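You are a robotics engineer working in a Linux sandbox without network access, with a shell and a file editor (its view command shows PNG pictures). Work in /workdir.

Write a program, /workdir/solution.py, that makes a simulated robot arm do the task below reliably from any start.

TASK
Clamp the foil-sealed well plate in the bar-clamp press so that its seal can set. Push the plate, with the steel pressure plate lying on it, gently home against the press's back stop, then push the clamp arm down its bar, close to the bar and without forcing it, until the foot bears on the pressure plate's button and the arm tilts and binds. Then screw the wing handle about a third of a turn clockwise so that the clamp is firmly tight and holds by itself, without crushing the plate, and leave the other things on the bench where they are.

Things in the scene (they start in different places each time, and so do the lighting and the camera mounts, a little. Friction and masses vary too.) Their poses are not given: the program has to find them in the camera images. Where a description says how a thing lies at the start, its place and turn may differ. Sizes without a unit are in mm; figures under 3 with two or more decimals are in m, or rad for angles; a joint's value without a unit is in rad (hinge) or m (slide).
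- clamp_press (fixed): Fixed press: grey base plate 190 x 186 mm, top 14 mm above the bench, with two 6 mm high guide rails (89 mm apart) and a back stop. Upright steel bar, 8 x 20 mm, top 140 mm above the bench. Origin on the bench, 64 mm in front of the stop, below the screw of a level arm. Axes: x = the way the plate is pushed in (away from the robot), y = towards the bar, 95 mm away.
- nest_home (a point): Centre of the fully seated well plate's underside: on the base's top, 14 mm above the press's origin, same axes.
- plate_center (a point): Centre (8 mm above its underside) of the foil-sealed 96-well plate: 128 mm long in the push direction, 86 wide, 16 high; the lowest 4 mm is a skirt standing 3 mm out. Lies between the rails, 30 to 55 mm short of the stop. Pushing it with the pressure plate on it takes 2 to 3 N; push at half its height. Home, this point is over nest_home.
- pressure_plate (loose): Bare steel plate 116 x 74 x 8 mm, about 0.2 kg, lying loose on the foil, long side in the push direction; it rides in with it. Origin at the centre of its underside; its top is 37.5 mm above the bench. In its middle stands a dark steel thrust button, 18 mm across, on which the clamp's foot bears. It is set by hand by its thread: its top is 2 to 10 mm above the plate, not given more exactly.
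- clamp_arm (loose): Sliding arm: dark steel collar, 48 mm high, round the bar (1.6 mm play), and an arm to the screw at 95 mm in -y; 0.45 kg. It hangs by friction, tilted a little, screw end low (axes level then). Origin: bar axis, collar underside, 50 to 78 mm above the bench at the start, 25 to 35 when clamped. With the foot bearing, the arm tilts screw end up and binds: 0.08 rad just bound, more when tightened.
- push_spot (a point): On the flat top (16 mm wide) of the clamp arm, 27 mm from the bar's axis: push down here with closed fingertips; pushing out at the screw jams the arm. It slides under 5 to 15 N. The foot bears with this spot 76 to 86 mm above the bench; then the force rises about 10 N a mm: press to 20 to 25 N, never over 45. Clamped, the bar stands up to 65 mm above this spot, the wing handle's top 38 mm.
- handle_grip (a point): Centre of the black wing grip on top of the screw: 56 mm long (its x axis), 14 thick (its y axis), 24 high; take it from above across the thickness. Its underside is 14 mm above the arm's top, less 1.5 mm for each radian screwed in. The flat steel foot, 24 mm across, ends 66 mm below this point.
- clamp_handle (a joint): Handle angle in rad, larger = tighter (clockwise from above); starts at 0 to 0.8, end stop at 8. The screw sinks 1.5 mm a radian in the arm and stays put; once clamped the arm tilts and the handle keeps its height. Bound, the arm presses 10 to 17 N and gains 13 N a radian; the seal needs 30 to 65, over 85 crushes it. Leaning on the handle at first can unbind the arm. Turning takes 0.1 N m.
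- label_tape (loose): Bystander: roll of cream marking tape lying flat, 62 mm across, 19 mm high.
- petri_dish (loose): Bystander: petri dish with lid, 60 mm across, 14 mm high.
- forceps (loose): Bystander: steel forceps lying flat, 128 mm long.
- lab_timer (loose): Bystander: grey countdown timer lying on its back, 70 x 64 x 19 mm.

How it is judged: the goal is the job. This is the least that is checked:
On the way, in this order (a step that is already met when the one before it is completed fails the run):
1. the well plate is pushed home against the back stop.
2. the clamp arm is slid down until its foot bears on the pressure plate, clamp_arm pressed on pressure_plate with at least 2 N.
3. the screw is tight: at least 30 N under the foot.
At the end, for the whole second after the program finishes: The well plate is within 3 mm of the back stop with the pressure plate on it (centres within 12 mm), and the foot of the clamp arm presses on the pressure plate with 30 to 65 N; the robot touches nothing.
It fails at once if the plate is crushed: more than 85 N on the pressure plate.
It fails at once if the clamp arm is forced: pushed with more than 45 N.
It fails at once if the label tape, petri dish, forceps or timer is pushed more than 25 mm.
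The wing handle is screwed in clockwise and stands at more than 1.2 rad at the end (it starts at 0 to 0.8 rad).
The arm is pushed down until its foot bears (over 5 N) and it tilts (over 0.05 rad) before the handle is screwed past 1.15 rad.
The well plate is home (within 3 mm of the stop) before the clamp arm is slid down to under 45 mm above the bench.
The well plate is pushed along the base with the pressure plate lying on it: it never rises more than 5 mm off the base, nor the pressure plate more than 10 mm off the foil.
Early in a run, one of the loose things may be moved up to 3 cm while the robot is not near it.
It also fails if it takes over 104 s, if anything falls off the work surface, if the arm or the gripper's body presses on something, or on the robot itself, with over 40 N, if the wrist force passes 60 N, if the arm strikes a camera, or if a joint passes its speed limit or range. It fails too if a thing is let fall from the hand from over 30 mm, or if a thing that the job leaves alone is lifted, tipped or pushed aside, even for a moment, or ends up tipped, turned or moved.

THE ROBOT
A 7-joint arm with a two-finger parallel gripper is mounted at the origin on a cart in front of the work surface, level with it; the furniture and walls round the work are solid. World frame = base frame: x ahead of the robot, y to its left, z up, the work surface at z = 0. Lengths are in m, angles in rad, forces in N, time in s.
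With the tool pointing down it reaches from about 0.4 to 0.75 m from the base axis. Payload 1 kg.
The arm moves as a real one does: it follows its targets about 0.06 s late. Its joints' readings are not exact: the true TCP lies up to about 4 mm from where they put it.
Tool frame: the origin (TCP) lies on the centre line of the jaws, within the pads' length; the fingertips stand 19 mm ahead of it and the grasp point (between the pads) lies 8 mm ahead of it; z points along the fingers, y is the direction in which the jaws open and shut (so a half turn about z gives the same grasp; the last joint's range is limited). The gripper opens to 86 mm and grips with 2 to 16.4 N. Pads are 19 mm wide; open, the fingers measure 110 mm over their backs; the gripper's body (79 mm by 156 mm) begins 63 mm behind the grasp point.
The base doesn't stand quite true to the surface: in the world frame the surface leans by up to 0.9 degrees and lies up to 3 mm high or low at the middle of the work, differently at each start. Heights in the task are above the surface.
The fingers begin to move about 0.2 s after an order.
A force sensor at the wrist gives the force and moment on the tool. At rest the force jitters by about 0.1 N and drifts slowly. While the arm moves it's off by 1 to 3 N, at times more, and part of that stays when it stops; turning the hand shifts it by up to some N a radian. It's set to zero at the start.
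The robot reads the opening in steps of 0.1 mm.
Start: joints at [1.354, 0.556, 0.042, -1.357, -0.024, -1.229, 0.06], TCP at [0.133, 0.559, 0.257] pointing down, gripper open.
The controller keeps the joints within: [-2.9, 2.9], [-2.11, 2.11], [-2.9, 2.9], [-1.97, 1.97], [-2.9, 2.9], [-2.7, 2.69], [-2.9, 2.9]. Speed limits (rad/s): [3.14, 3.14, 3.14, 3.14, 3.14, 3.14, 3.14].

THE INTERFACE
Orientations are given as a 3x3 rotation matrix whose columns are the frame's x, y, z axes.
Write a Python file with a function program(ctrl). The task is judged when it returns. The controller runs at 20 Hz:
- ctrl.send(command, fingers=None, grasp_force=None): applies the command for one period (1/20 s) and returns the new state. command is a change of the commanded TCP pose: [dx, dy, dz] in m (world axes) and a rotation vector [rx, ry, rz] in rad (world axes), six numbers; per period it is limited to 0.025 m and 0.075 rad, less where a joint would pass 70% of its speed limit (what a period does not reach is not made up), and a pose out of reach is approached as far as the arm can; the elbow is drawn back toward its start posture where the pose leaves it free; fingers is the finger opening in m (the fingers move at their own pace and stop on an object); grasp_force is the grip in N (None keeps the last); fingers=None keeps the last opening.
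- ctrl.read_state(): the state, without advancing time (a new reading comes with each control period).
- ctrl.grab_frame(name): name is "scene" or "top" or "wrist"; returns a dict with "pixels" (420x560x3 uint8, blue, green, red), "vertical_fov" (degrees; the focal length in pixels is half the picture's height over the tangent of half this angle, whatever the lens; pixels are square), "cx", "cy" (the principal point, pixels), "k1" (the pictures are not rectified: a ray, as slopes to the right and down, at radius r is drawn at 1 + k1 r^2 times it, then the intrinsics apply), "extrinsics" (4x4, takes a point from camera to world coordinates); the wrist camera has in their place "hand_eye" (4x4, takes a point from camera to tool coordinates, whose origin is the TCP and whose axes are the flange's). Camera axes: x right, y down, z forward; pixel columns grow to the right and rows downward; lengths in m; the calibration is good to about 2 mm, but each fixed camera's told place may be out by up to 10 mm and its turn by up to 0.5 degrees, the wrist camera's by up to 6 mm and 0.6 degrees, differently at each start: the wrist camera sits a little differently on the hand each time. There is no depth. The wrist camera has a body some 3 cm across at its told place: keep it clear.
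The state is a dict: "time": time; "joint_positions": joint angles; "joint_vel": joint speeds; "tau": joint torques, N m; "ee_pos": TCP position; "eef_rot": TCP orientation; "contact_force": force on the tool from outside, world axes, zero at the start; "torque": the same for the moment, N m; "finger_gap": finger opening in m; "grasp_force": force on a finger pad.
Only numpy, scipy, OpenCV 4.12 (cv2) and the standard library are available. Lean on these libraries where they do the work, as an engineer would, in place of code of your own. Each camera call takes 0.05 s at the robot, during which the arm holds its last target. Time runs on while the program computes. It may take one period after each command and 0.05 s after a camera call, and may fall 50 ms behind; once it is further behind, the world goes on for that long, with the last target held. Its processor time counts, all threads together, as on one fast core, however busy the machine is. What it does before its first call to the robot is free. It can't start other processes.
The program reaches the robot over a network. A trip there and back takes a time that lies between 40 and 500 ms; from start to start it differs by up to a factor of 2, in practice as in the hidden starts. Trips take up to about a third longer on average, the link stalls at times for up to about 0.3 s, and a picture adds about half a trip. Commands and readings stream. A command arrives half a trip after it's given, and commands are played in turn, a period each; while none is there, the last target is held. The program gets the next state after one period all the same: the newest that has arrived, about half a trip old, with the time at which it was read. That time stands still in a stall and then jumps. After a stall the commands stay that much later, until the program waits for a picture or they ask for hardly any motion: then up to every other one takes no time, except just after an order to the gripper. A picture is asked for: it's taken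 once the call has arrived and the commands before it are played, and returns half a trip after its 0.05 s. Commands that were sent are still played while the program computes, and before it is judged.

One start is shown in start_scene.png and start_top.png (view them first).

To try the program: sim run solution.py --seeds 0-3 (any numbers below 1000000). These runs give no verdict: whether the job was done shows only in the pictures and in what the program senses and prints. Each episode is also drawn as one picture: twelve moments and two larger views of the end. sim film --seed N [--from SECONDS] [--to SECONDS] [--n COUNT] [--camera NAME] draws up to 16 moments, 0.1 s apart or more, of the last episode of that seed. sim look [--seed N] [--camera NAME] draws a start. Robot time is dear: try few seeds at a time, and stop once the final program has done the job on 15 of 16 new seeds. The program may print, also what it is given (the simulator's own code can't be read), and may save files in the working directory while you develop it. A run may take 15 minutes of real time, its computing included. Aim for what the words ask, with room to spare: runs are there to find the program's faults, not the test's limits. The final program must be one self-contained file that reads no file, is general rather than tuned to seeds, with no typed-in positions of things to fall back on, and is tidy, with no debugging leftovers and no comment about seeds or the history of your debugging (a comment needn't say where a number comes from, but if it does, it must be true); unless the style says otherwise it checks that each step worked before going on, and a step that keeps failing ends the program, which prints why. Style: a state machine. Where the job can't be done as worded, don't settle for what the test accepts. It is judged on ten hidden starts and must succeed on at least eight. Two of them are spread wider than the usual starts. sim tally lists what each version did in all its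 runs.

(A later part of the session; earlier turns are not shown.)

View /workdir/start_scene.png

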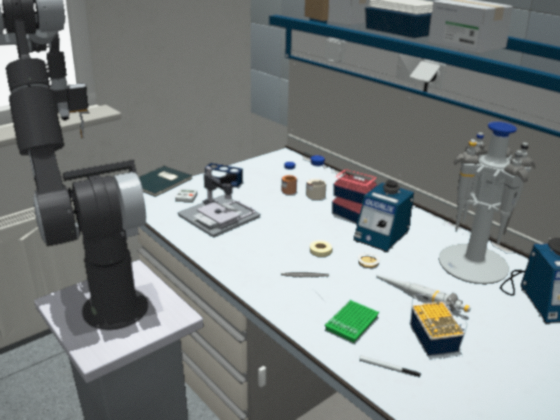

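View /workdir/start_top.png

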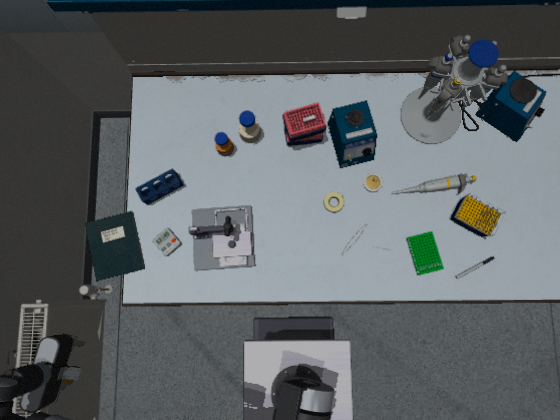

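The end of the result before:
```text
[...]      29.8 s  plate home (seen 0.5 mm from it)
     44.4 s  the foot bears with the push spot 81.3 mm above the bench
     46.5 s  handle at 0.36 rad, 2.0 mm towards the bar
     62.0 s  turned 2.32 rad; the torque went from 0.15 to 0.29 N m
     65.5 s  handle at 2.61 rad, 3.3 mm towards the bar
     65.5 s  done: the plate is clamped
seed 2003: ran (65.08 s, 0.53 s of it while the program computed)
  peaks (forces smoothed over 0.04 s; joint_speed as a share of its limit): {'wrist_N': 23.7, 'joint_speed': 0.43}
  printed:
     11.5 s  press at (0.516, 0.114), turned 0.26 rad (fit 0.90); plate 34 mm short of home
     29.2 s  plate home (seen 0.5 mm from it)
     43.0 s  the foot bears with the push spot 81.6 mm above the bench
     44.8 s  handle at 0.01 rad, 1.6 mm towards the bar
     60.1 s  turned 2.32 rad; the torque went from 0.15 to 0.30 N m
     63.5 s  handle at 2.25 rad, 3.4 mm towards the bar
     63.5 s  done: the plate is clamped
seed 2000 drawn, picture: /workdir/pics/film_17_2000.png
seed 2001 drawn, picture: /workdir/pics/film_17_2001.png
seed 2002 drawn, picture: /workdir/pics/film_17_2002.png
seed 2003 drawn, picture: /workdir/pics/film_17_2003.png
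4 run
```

```bash
cd /workdir; sim run solution.py --seeds 2004-2009
```

View /workdir/pics/film_17_2001.png

```text
seed 2004: ran (69.04 s, 0.78 s of it while the program computed)
  peaks (forces smoothed over 0.04 s; joint_speed as a share of its limit): {'wrist_N': 24.01, 'joint_speed': 0.42}
  printed:
     13.0 s  press at (0.634, -0.031), turned 0.09 rad (fit 0.90); plate 42 mm short of home
     31.0 s  plate home (seen 0.0 mm from it)
     46.2 s  the foot bears with the push spot 84.1 mm above the bench
     48.7 s  handle at 0.25 rad, 1.5 mm towards the bar
     64.1 s  turned 2.32 rad; the torque went from 0.15 to 0.28 N m
     67.5 s  handle at 2.48 rad, 2.9 mm towards the bar
     67.5 s  done: the plate is clamped
seed 2005: ran (67.56 s, 0.56 s of it while the program computed)
  peaks (forces smoothed over 0.04 s; joint_speed as a share of its limit): {'wrist_N': 23.58, 'joint_speed': 0.44}
  printed:
     11.4 s  press at (0.542, 0.198), turned 0.21 rad (fit 0.85); plate 51 mm short of home
     29.5 s  plate home (seen 0.5 mm from it)
     43.9 s  the foot bears with the push spot 84.0 mm above the bench
     46.1 s  handle at 0.15 rad, 1.5 mm towards the bar
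     62.6 s  turned 2.32 rad; the torque went from 0.15 to 0.28 N m
     66.1 s  handle at 2.39 rad, 3.1 mm towards the bar
     66.1 s  done: the plate is clamped
seed 2006: ran (65.38 s, 0.81 s of it while the program computed)
  peaks (forces smoothed over 0.04 s; joint_speed as a share of its limit): {'wrist_N': 24.47, 'joint_speed': 0.45}
  printed:
     11.3 s  press at (0.541, 0.195), turned -0.06 rad (fit 0.82); plate 47 mm short of home
     28.5 s  plate home (seen 0.5 mm from it)
     43.0 s  the foot bears with the push spot 78.9 mm above the bench
     45.2 s  handle at 0.72 rad, 2.0 mm towards the bar
     60.1 s  turned 2.32 rad; the torque went from 0.16 to 0.31 N m
     63.9 s  handle at 2.97 rad, 3.2 mm towards the bar
     63.9 s  done: the plate is clamped
seed 2007: ran (69.65 s, 0.76 s of it while the program computed)
  peaks (forces smoothed over 0.04 s; joint_speed as a share of its limit): {'wrist_N': 23.19, 'joint_speed': 0.45}
  printed:
     11.7 s  press at (0.603, 0.036), turned 0.09 rad (fit 0.85); plate 46 mm short of home
     30.1 s  plate home (seen 0.0 mm from it)
     43.7 s  the foot bears with the push spot 81.8 mm above the bench
     46.2 s  handle at 0.62 rad, 1.6 mm towards the bar
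     64.5 s  turned 2.32 rad; the torque went from 0.16 to 0.29 N m
     68.2 s  handle at 2.88 rad, 3.2 mm towards the bar
     68.2 s  done: the plate is clamped
seed 2008: ran (67.08 s, 0.41 s of it while the program computed)
  peaks (forces smoothed over 0.04 s; joint_speed as a share of its limit): {'wrist_N': 23.69, 'joint_speed': 0.46}
  printed:
     11.9 s  press at (0.554, -0.003), turned -0.23 rad (fit 0.82); plate 47 mm short of home
     29.6 s  plate home (seen 0.7 mm from it)
     44.6 s  the foot bears with the push spot 77.6 mm above the bench
     46.8 s  handle at 0.42 rad, 1.9 mm towards the bar
     62.0 s  turned 2.32 rad; the torque went from 0.15 to 0.26 N m
     65.6 s  handle at 2.69 rad, 3.3 mm towards the bar
     65.6 s  done: the plate is clamped
seed 2009: ran (67.6 s, 0.45 s of it while the program computed)
  peaks (forces smoothed over 0.04 s; joint_speed as a share of its limit): {'wrist_N': 23.1, 'joint_speed': 0.44}
  printed:
     11.7 s  press at (0.553, 0.104), turned -0.02 rad (fit 0.83); plate 44 mm short of home
     29.1 s  plate home (seen 0.3 mm from it)
     44.3 s  the foot bears with the push spot 77.1 mm above the bench
     46.5 s  handle at 0.05 rad, 1.5 mm towards the bar
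     62.8 s  turned 2.32 rad; the torque went from 0.15 to 0.29 N m
     66.1 s  handle at 2.30 rad, 3.0 mm towards the bar
     66.1 s  done: the plate is clamped
seed 2004 drawn, picture: /workdir/pics/film_23_2004.png
seed 2005 drawn, picture: /workdir/pics/film_23_2005.png
seed 2006 drawn, picture: /workdir/pics/film_23_2006.png
seed 2007 drawn, picture: /workdir/pics/film_23_2007.png
seed 2008 drawn, picture: /workdir/pics/film_23_2008.png
seed 2009 drawn, picture: /workdir/pics/film_23_2009.png
6 run
```

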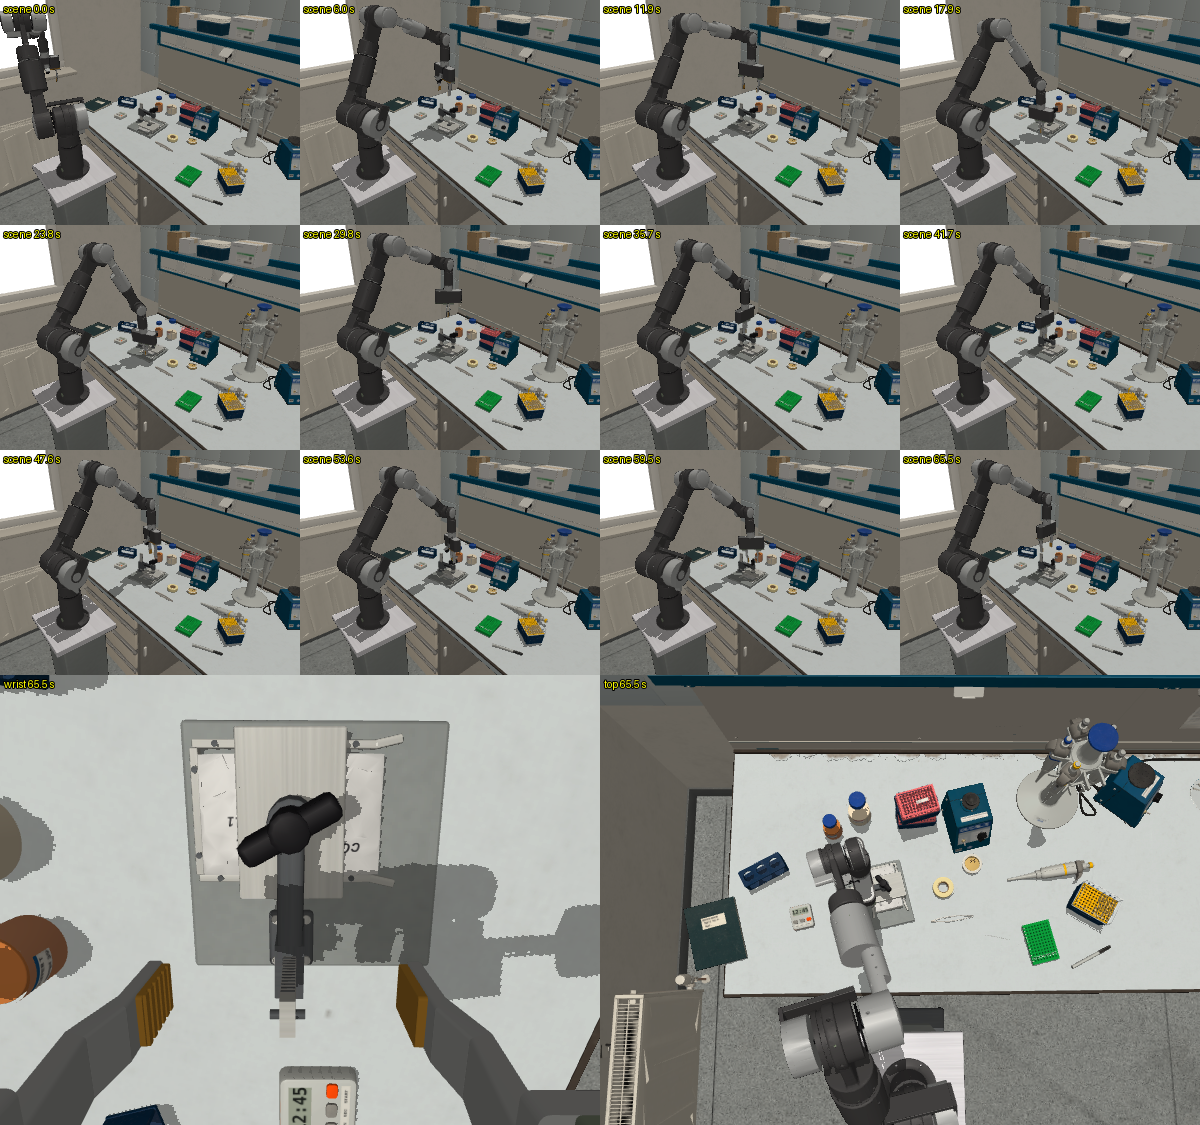

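```bash
cd /workdir; sim run solution.py --seeds 2010-2015; sim tally; python3 - <<'E'
import cv2,glob,numpy as np
ims=[]
for s in range(2000,2016):
    im=cv2.imread(glob.glob(f'pics/film_*_{s}.png')[0])[675:1045,70:520].copy();cv2.putText(im,str(s),(5,360),0,.7,(0,0,255),2);ims.append(im)
cv2.imwrite('m.png',np.vstack([np.hstack(ims[i:i+4]) for i in range(0,16,4)]))
ims=[]
for s in range(2000,2016):
    im=cv2.imread(glob.glob(f'pics/film_*_{s}.png')[0]);a,b=im[70:200,70:290,1],im[520:650,970:1190,1];ims.append(cv2.resize(np.dstack([a,b,b]),None,fx=2,fy=2))
cv2.imwrite('m2.png',np.vstack([np.hstack(ims[i:i+4]) for i in range(0,16,4)]))
E
```

View /workdir/m.png

View /workdir/m2.png

```text
seed 2010: ran (71.66 s, 0.7 s of it while the program computed)
  peaks (forces smoothed over 0.04 s; joint_speed as a share of its limit): {'wrist_N': 25.11, 'joint_speed': 0.46}
  printed:
     12.8 s  press at (0.462, 0.018), turned -0.11 rad (fit 0.88); plate 35 mm short of home
     29.9 s  plate home (seen 0.3 mm from it)
     45.2 s  the foot bears with the push spot 79.9 mm above the bench
     46.9 s  handle at 0.68 rad, 1.9 mm towards the bar
     65.8 s  turned 2.32 rad; the torque went from 0.18 to 0.32 N m
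     70.2 s  handle at 2.93 rad, 3.2 mm towards the bar
     70.2 s  done: the plate is clamped
seed 2011: ran (67.83 s, 0.72 s of it while the program computed)
  peaks (forces smoothed over 0.04 s; joint_speed as a share of its limit): {'wrist_N': 23.21, 'joint_speed': 0.45}
  printed:
     12.5 s  press at (0.607, 0.029), turned -0.12 rad (fit 0.90); plate 39 mm short of home
     30.0 s  plate home (seen 0.2 mm from it)
     45.0 s  the foot bears with the push spot 83.7 mm above the bench
     47.5 s  handle at 0.72 rad, 2.1 mm towards the bar
     62.7 s  turned 2.32 rad; the torque went from 0.16 to 0.28 N m
     66.3 s  handle at 2.99 rad, 3.1 mm towards the bar
     66.3 s  done: the plate is clamped
seed 2012: ran (69.85 s, 0.78 s of it while the program computed)
  peaks (forces smoothed over 0.04 s; joint_speed as a share of its limit): {'wrist_N': 24.94, 'joint_speed': 0.46}
  printed:
     11.6 s  press at (0.531, -0.012), turned -0.10 rad (fit 0.85); plate 43 mm short of home
     30.4 s  plate home (seen 0.3 mm from it)
     44.9 s  the foot bears with the push spot 83.0 mm above the bench
     46.5 s  handle at 0.58 rad, 1.7 mm towards the bar
     64.7 s  turned 2.32 rad; the torque went from 0.17 to 0.28 N m
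     68.3 s  handle at 2.84 rad, 3.2 mm towards the bar
     68.3 s  done: the plate is clamped
seed 2013: ran (67.59 s, 0.5 s of it while the program computed)
  peaks (forces smoothed over 0.04 s; joint_speed as a share of its limit): {'wrist_N': 24.4, 'joint_speed': 0.43}
  printed:
     13.7 s  press at (0.561, -0.055), turned 0.23 rad (fit 0.89); plate 36 mm short of home
     31.2 s  plate home (seen 0.8 mm from it)
     45.0 s  the foot bears with the push spot 84.4 mm above the bench
     47.0 s  handle at 0.46 rad, 1.7 mm towards the bar
     62.3 s  turned 2.32 rad; the torque went from 0.14 to 0.27 N m
     66.1 s  handle at 2.73 rad, 2.9 mm towards the bar
     66.1 s  done: the plate is clamped
seed 2014: ran (62.37 s, 0.3 s of it while the program computed)
  peaks (forces smoothed over 0.04 s; joint_speed as a share of its limit): {'wrist_N': 23.58, 'joint_speed': 0.46}
  printed:
     10.7 s  press at (0.564, 0.197), turned 0.03 rad (fit 0.90); plate 37 mm short of home
     26.7 s  plate home (seen 0.0 mm from it)
     40.5 s  the foot bears with the push spot 82.2 mm above the bench
     42.8 s  handle at 0.26 rad, 1.9 mm towards the bar
     57.8 s  turned 2.32 rad; the torque went from 0.16 to 0.31 N m
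     60.9 s  handle at 2.54 rad, 3.3 mm towards the bar
     60.9 s  done: the plate is clamped
seed 2015: ran (69.75 s, 0.5 s of it while the program computed)
  peaks (forces smoothed over 0.04 s; joint_speed as a share of its limit): {'wrist_N': 23.14, 'joint_speed': 0.46}
  printed:
     11.1 s  press at (0.494, 0.114), turned 0.25 rad (fit 0.82); plate 50 mm short of home
     30.0 s  plate home (seen 0.3 mm from it)
     44.5 s  the foot bears with the push spot 79.4 mm above the bench
     46.2 s  handle at 0.80 rad, 2.2 mm towards the bar
     64.5 s  turned 2.32 rad; the torque went from 0.17 to 0.29 N m
     68.2 s  handle at 3.05 rad, 3.5 mm towards the bar
     68.2 s  done: the plate is clamped
seed 2010 drawn, picture: /workdir/pics/film_29_2010.png
seed 2011 drawn, picture: /workdir/pics/film_29_2011.png
seed 2012 drawn, picture: /workdir/pics/film_29_2012.png
seed 2013 drawn, picture: /workdir/pics/film_29_2013.png
seed 2014 drawn, picture: /workdir/pics/film_29_2014.png
seed 2015 drawn, picture: /workdir/pics/film_29_2015.png
6 run
version 1, probe0.py: 1 runs, on seeds 0; peak wrist force 1 N, highest fall 0 mm, largest shift of a thing to be left alone 0 mm
version 2, probe1.py: 1 runs, on seeds 0; peak wrist force 3 N, highest fall 0 mm, largest shift of a thing to be left alone 0 mm
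version 3, dev.py: 1 runs, on seeds 0; peak wrist force 23 N, highest fall 2 mm, largest shift of a thing to be left alone 0 mm
version 4, dev.py: 3 runs, on seeds 9,18,20; peak wrist force 23 N, highest fall 1 mm, largest shift of a thing to be left alone 0 mm
version 5, dev.py: 3 runs, on seeds 9,20,25; peak wrist force 24 N, highest fall 2 mm, largest shift of a thing to be left alone 0 mm
version 6, dev.py: 4 runs, on seeds 106,114,156,169; peak wrist force 24 N, highest fall 2 mm, largest shift of a thing to be left alone 0 mm
version 7, solution.py as it stands: 16 runs, on seeds 2000-2015; peak wrist force 25 N, highest fall 2 mm, largest shift of a thing to be left alone 0 mm
```

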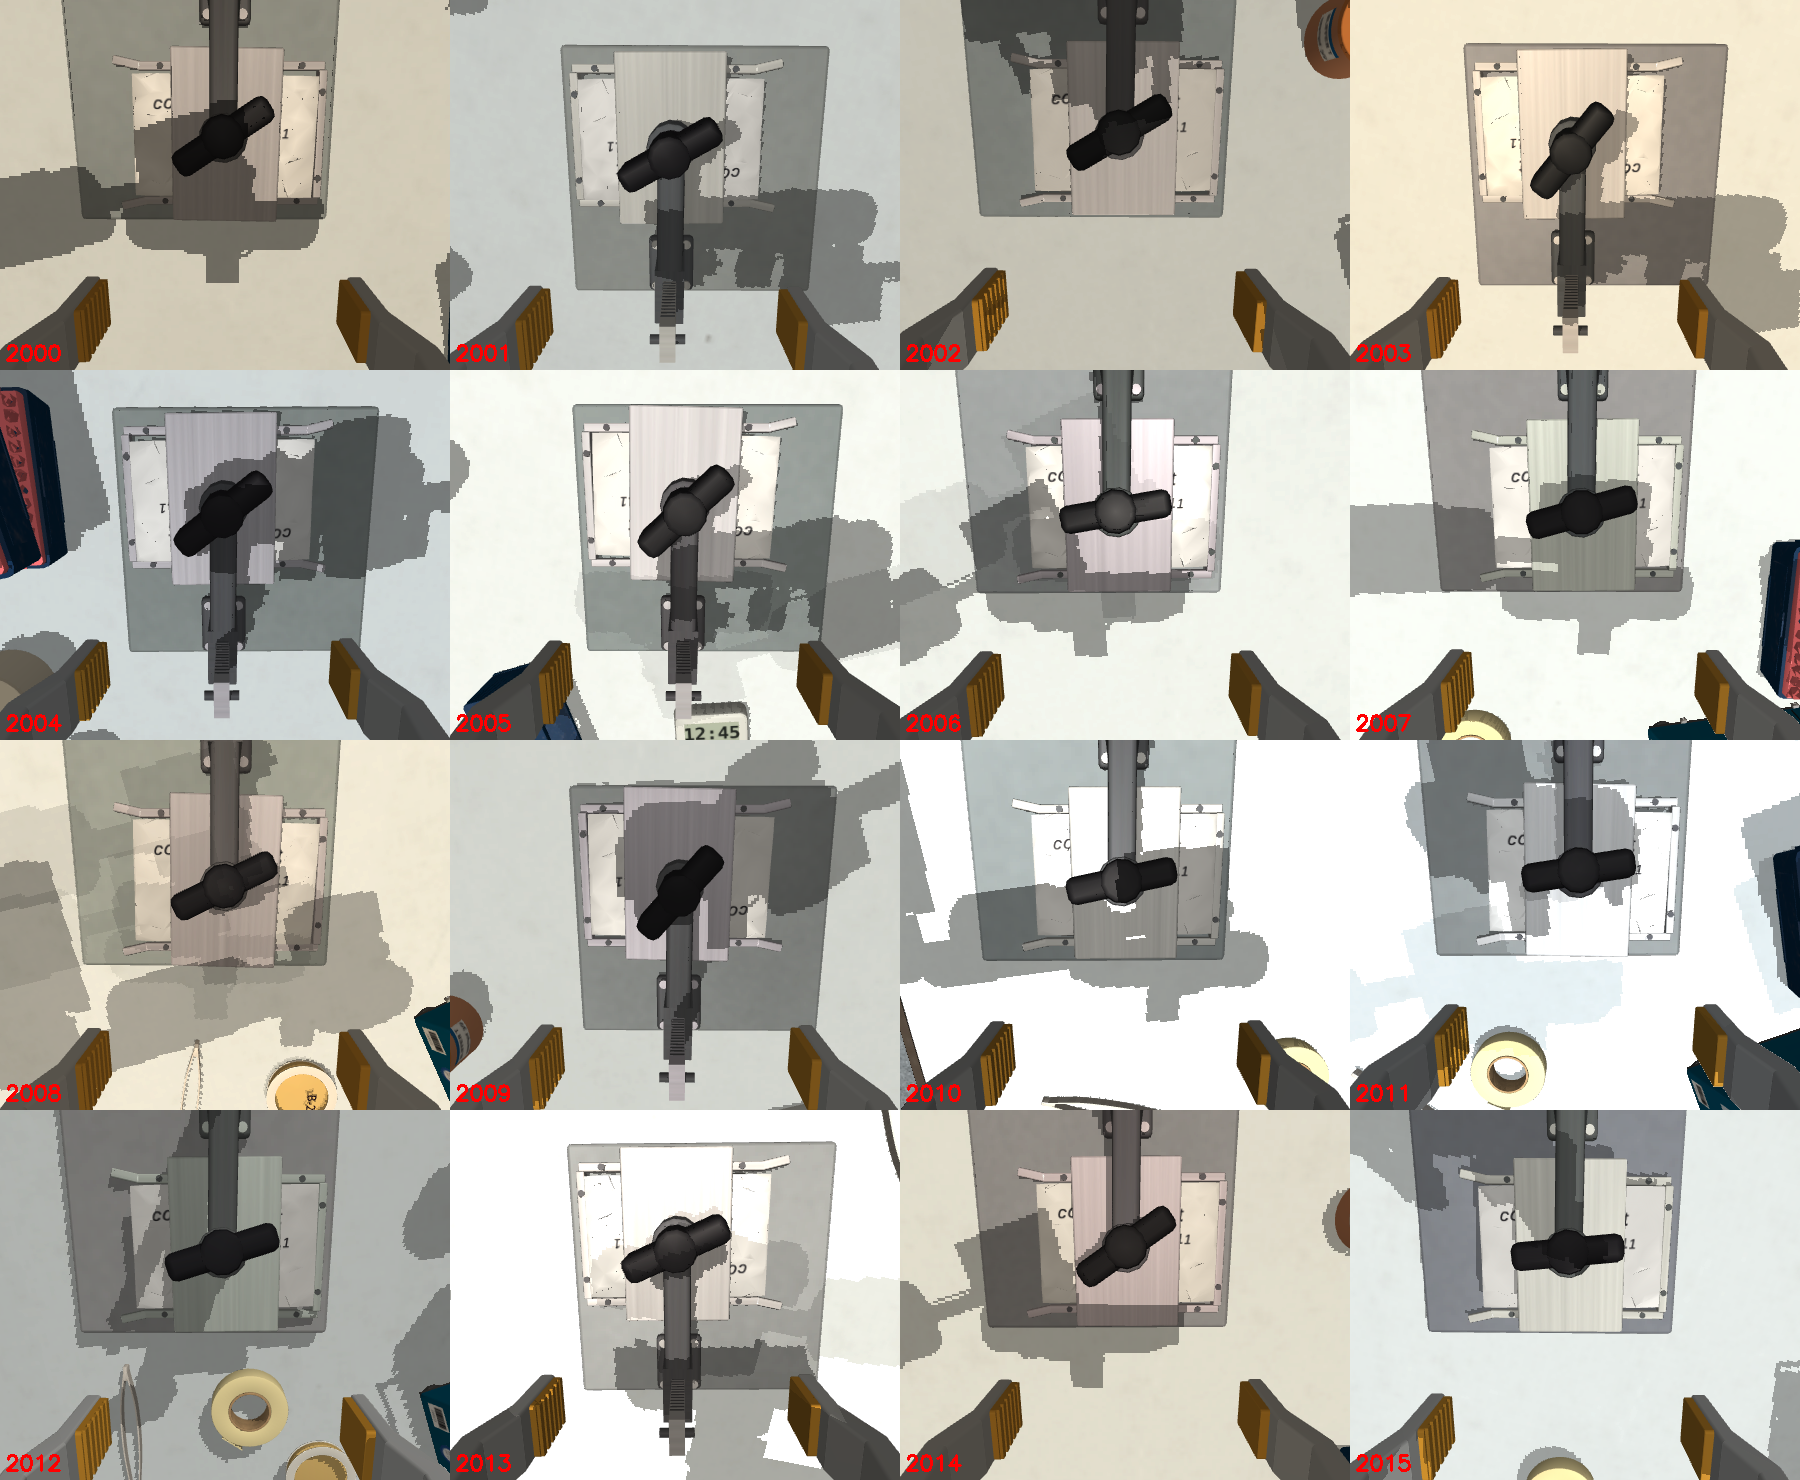

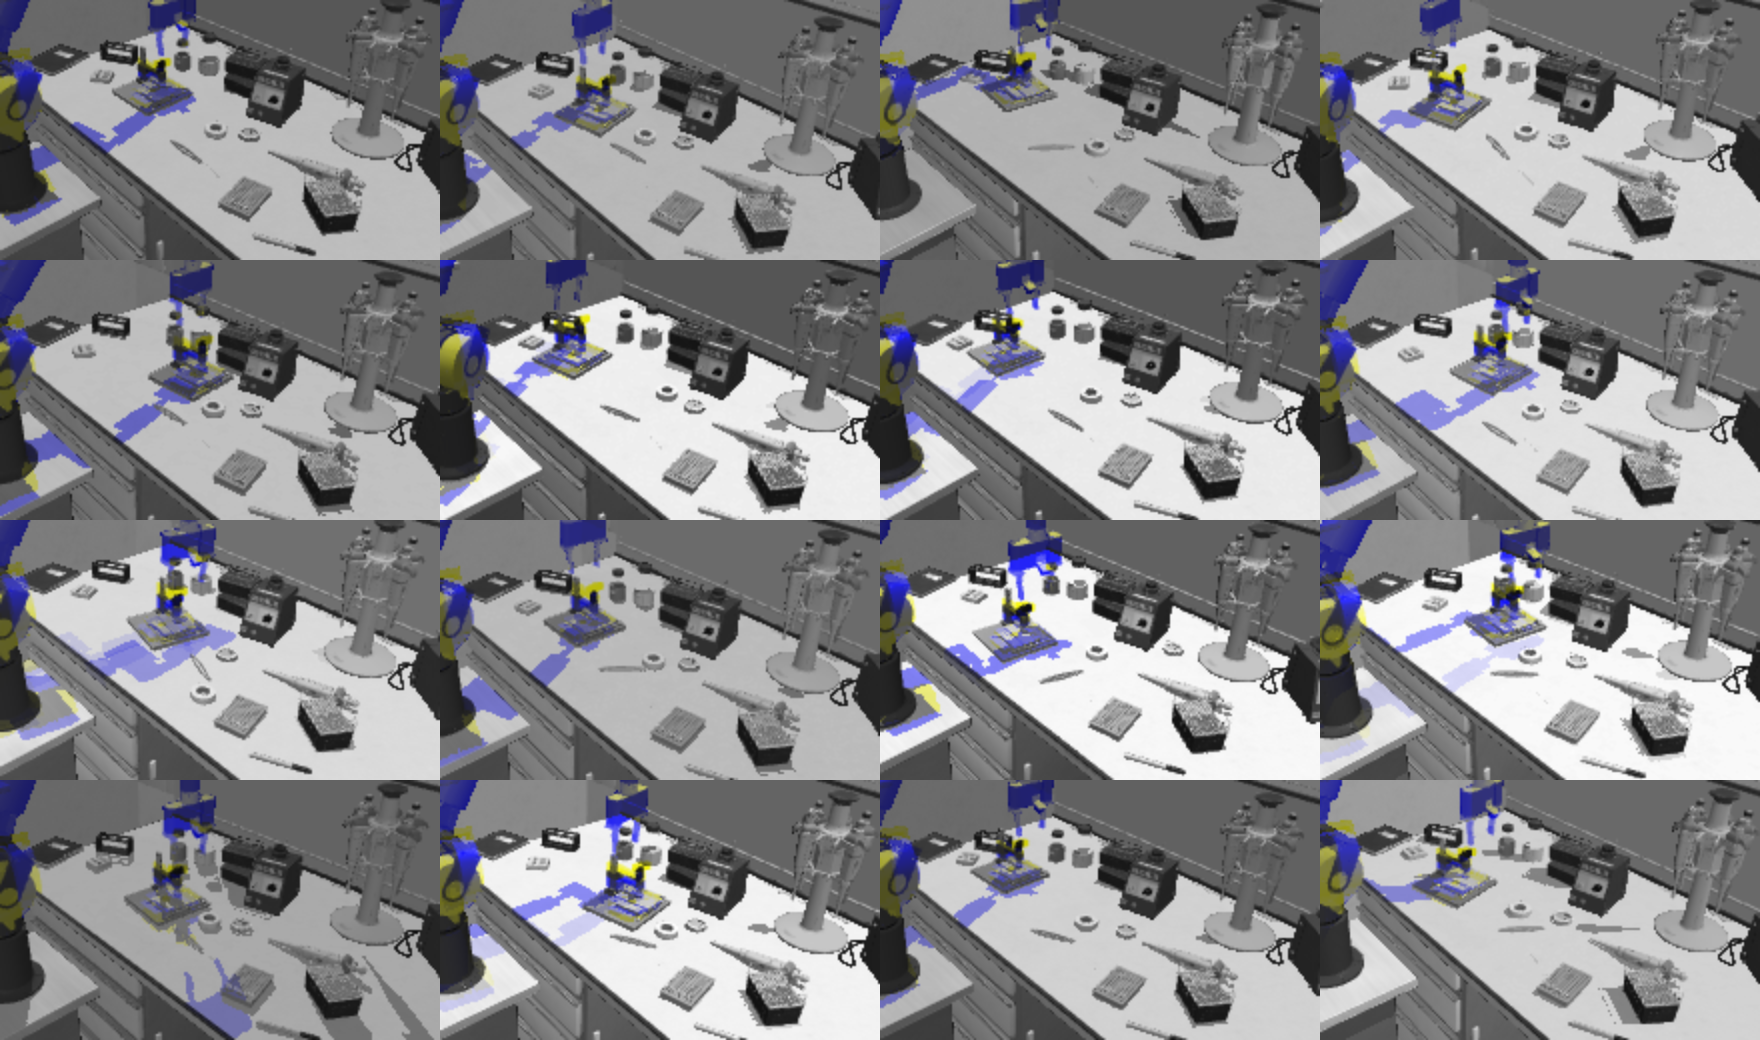

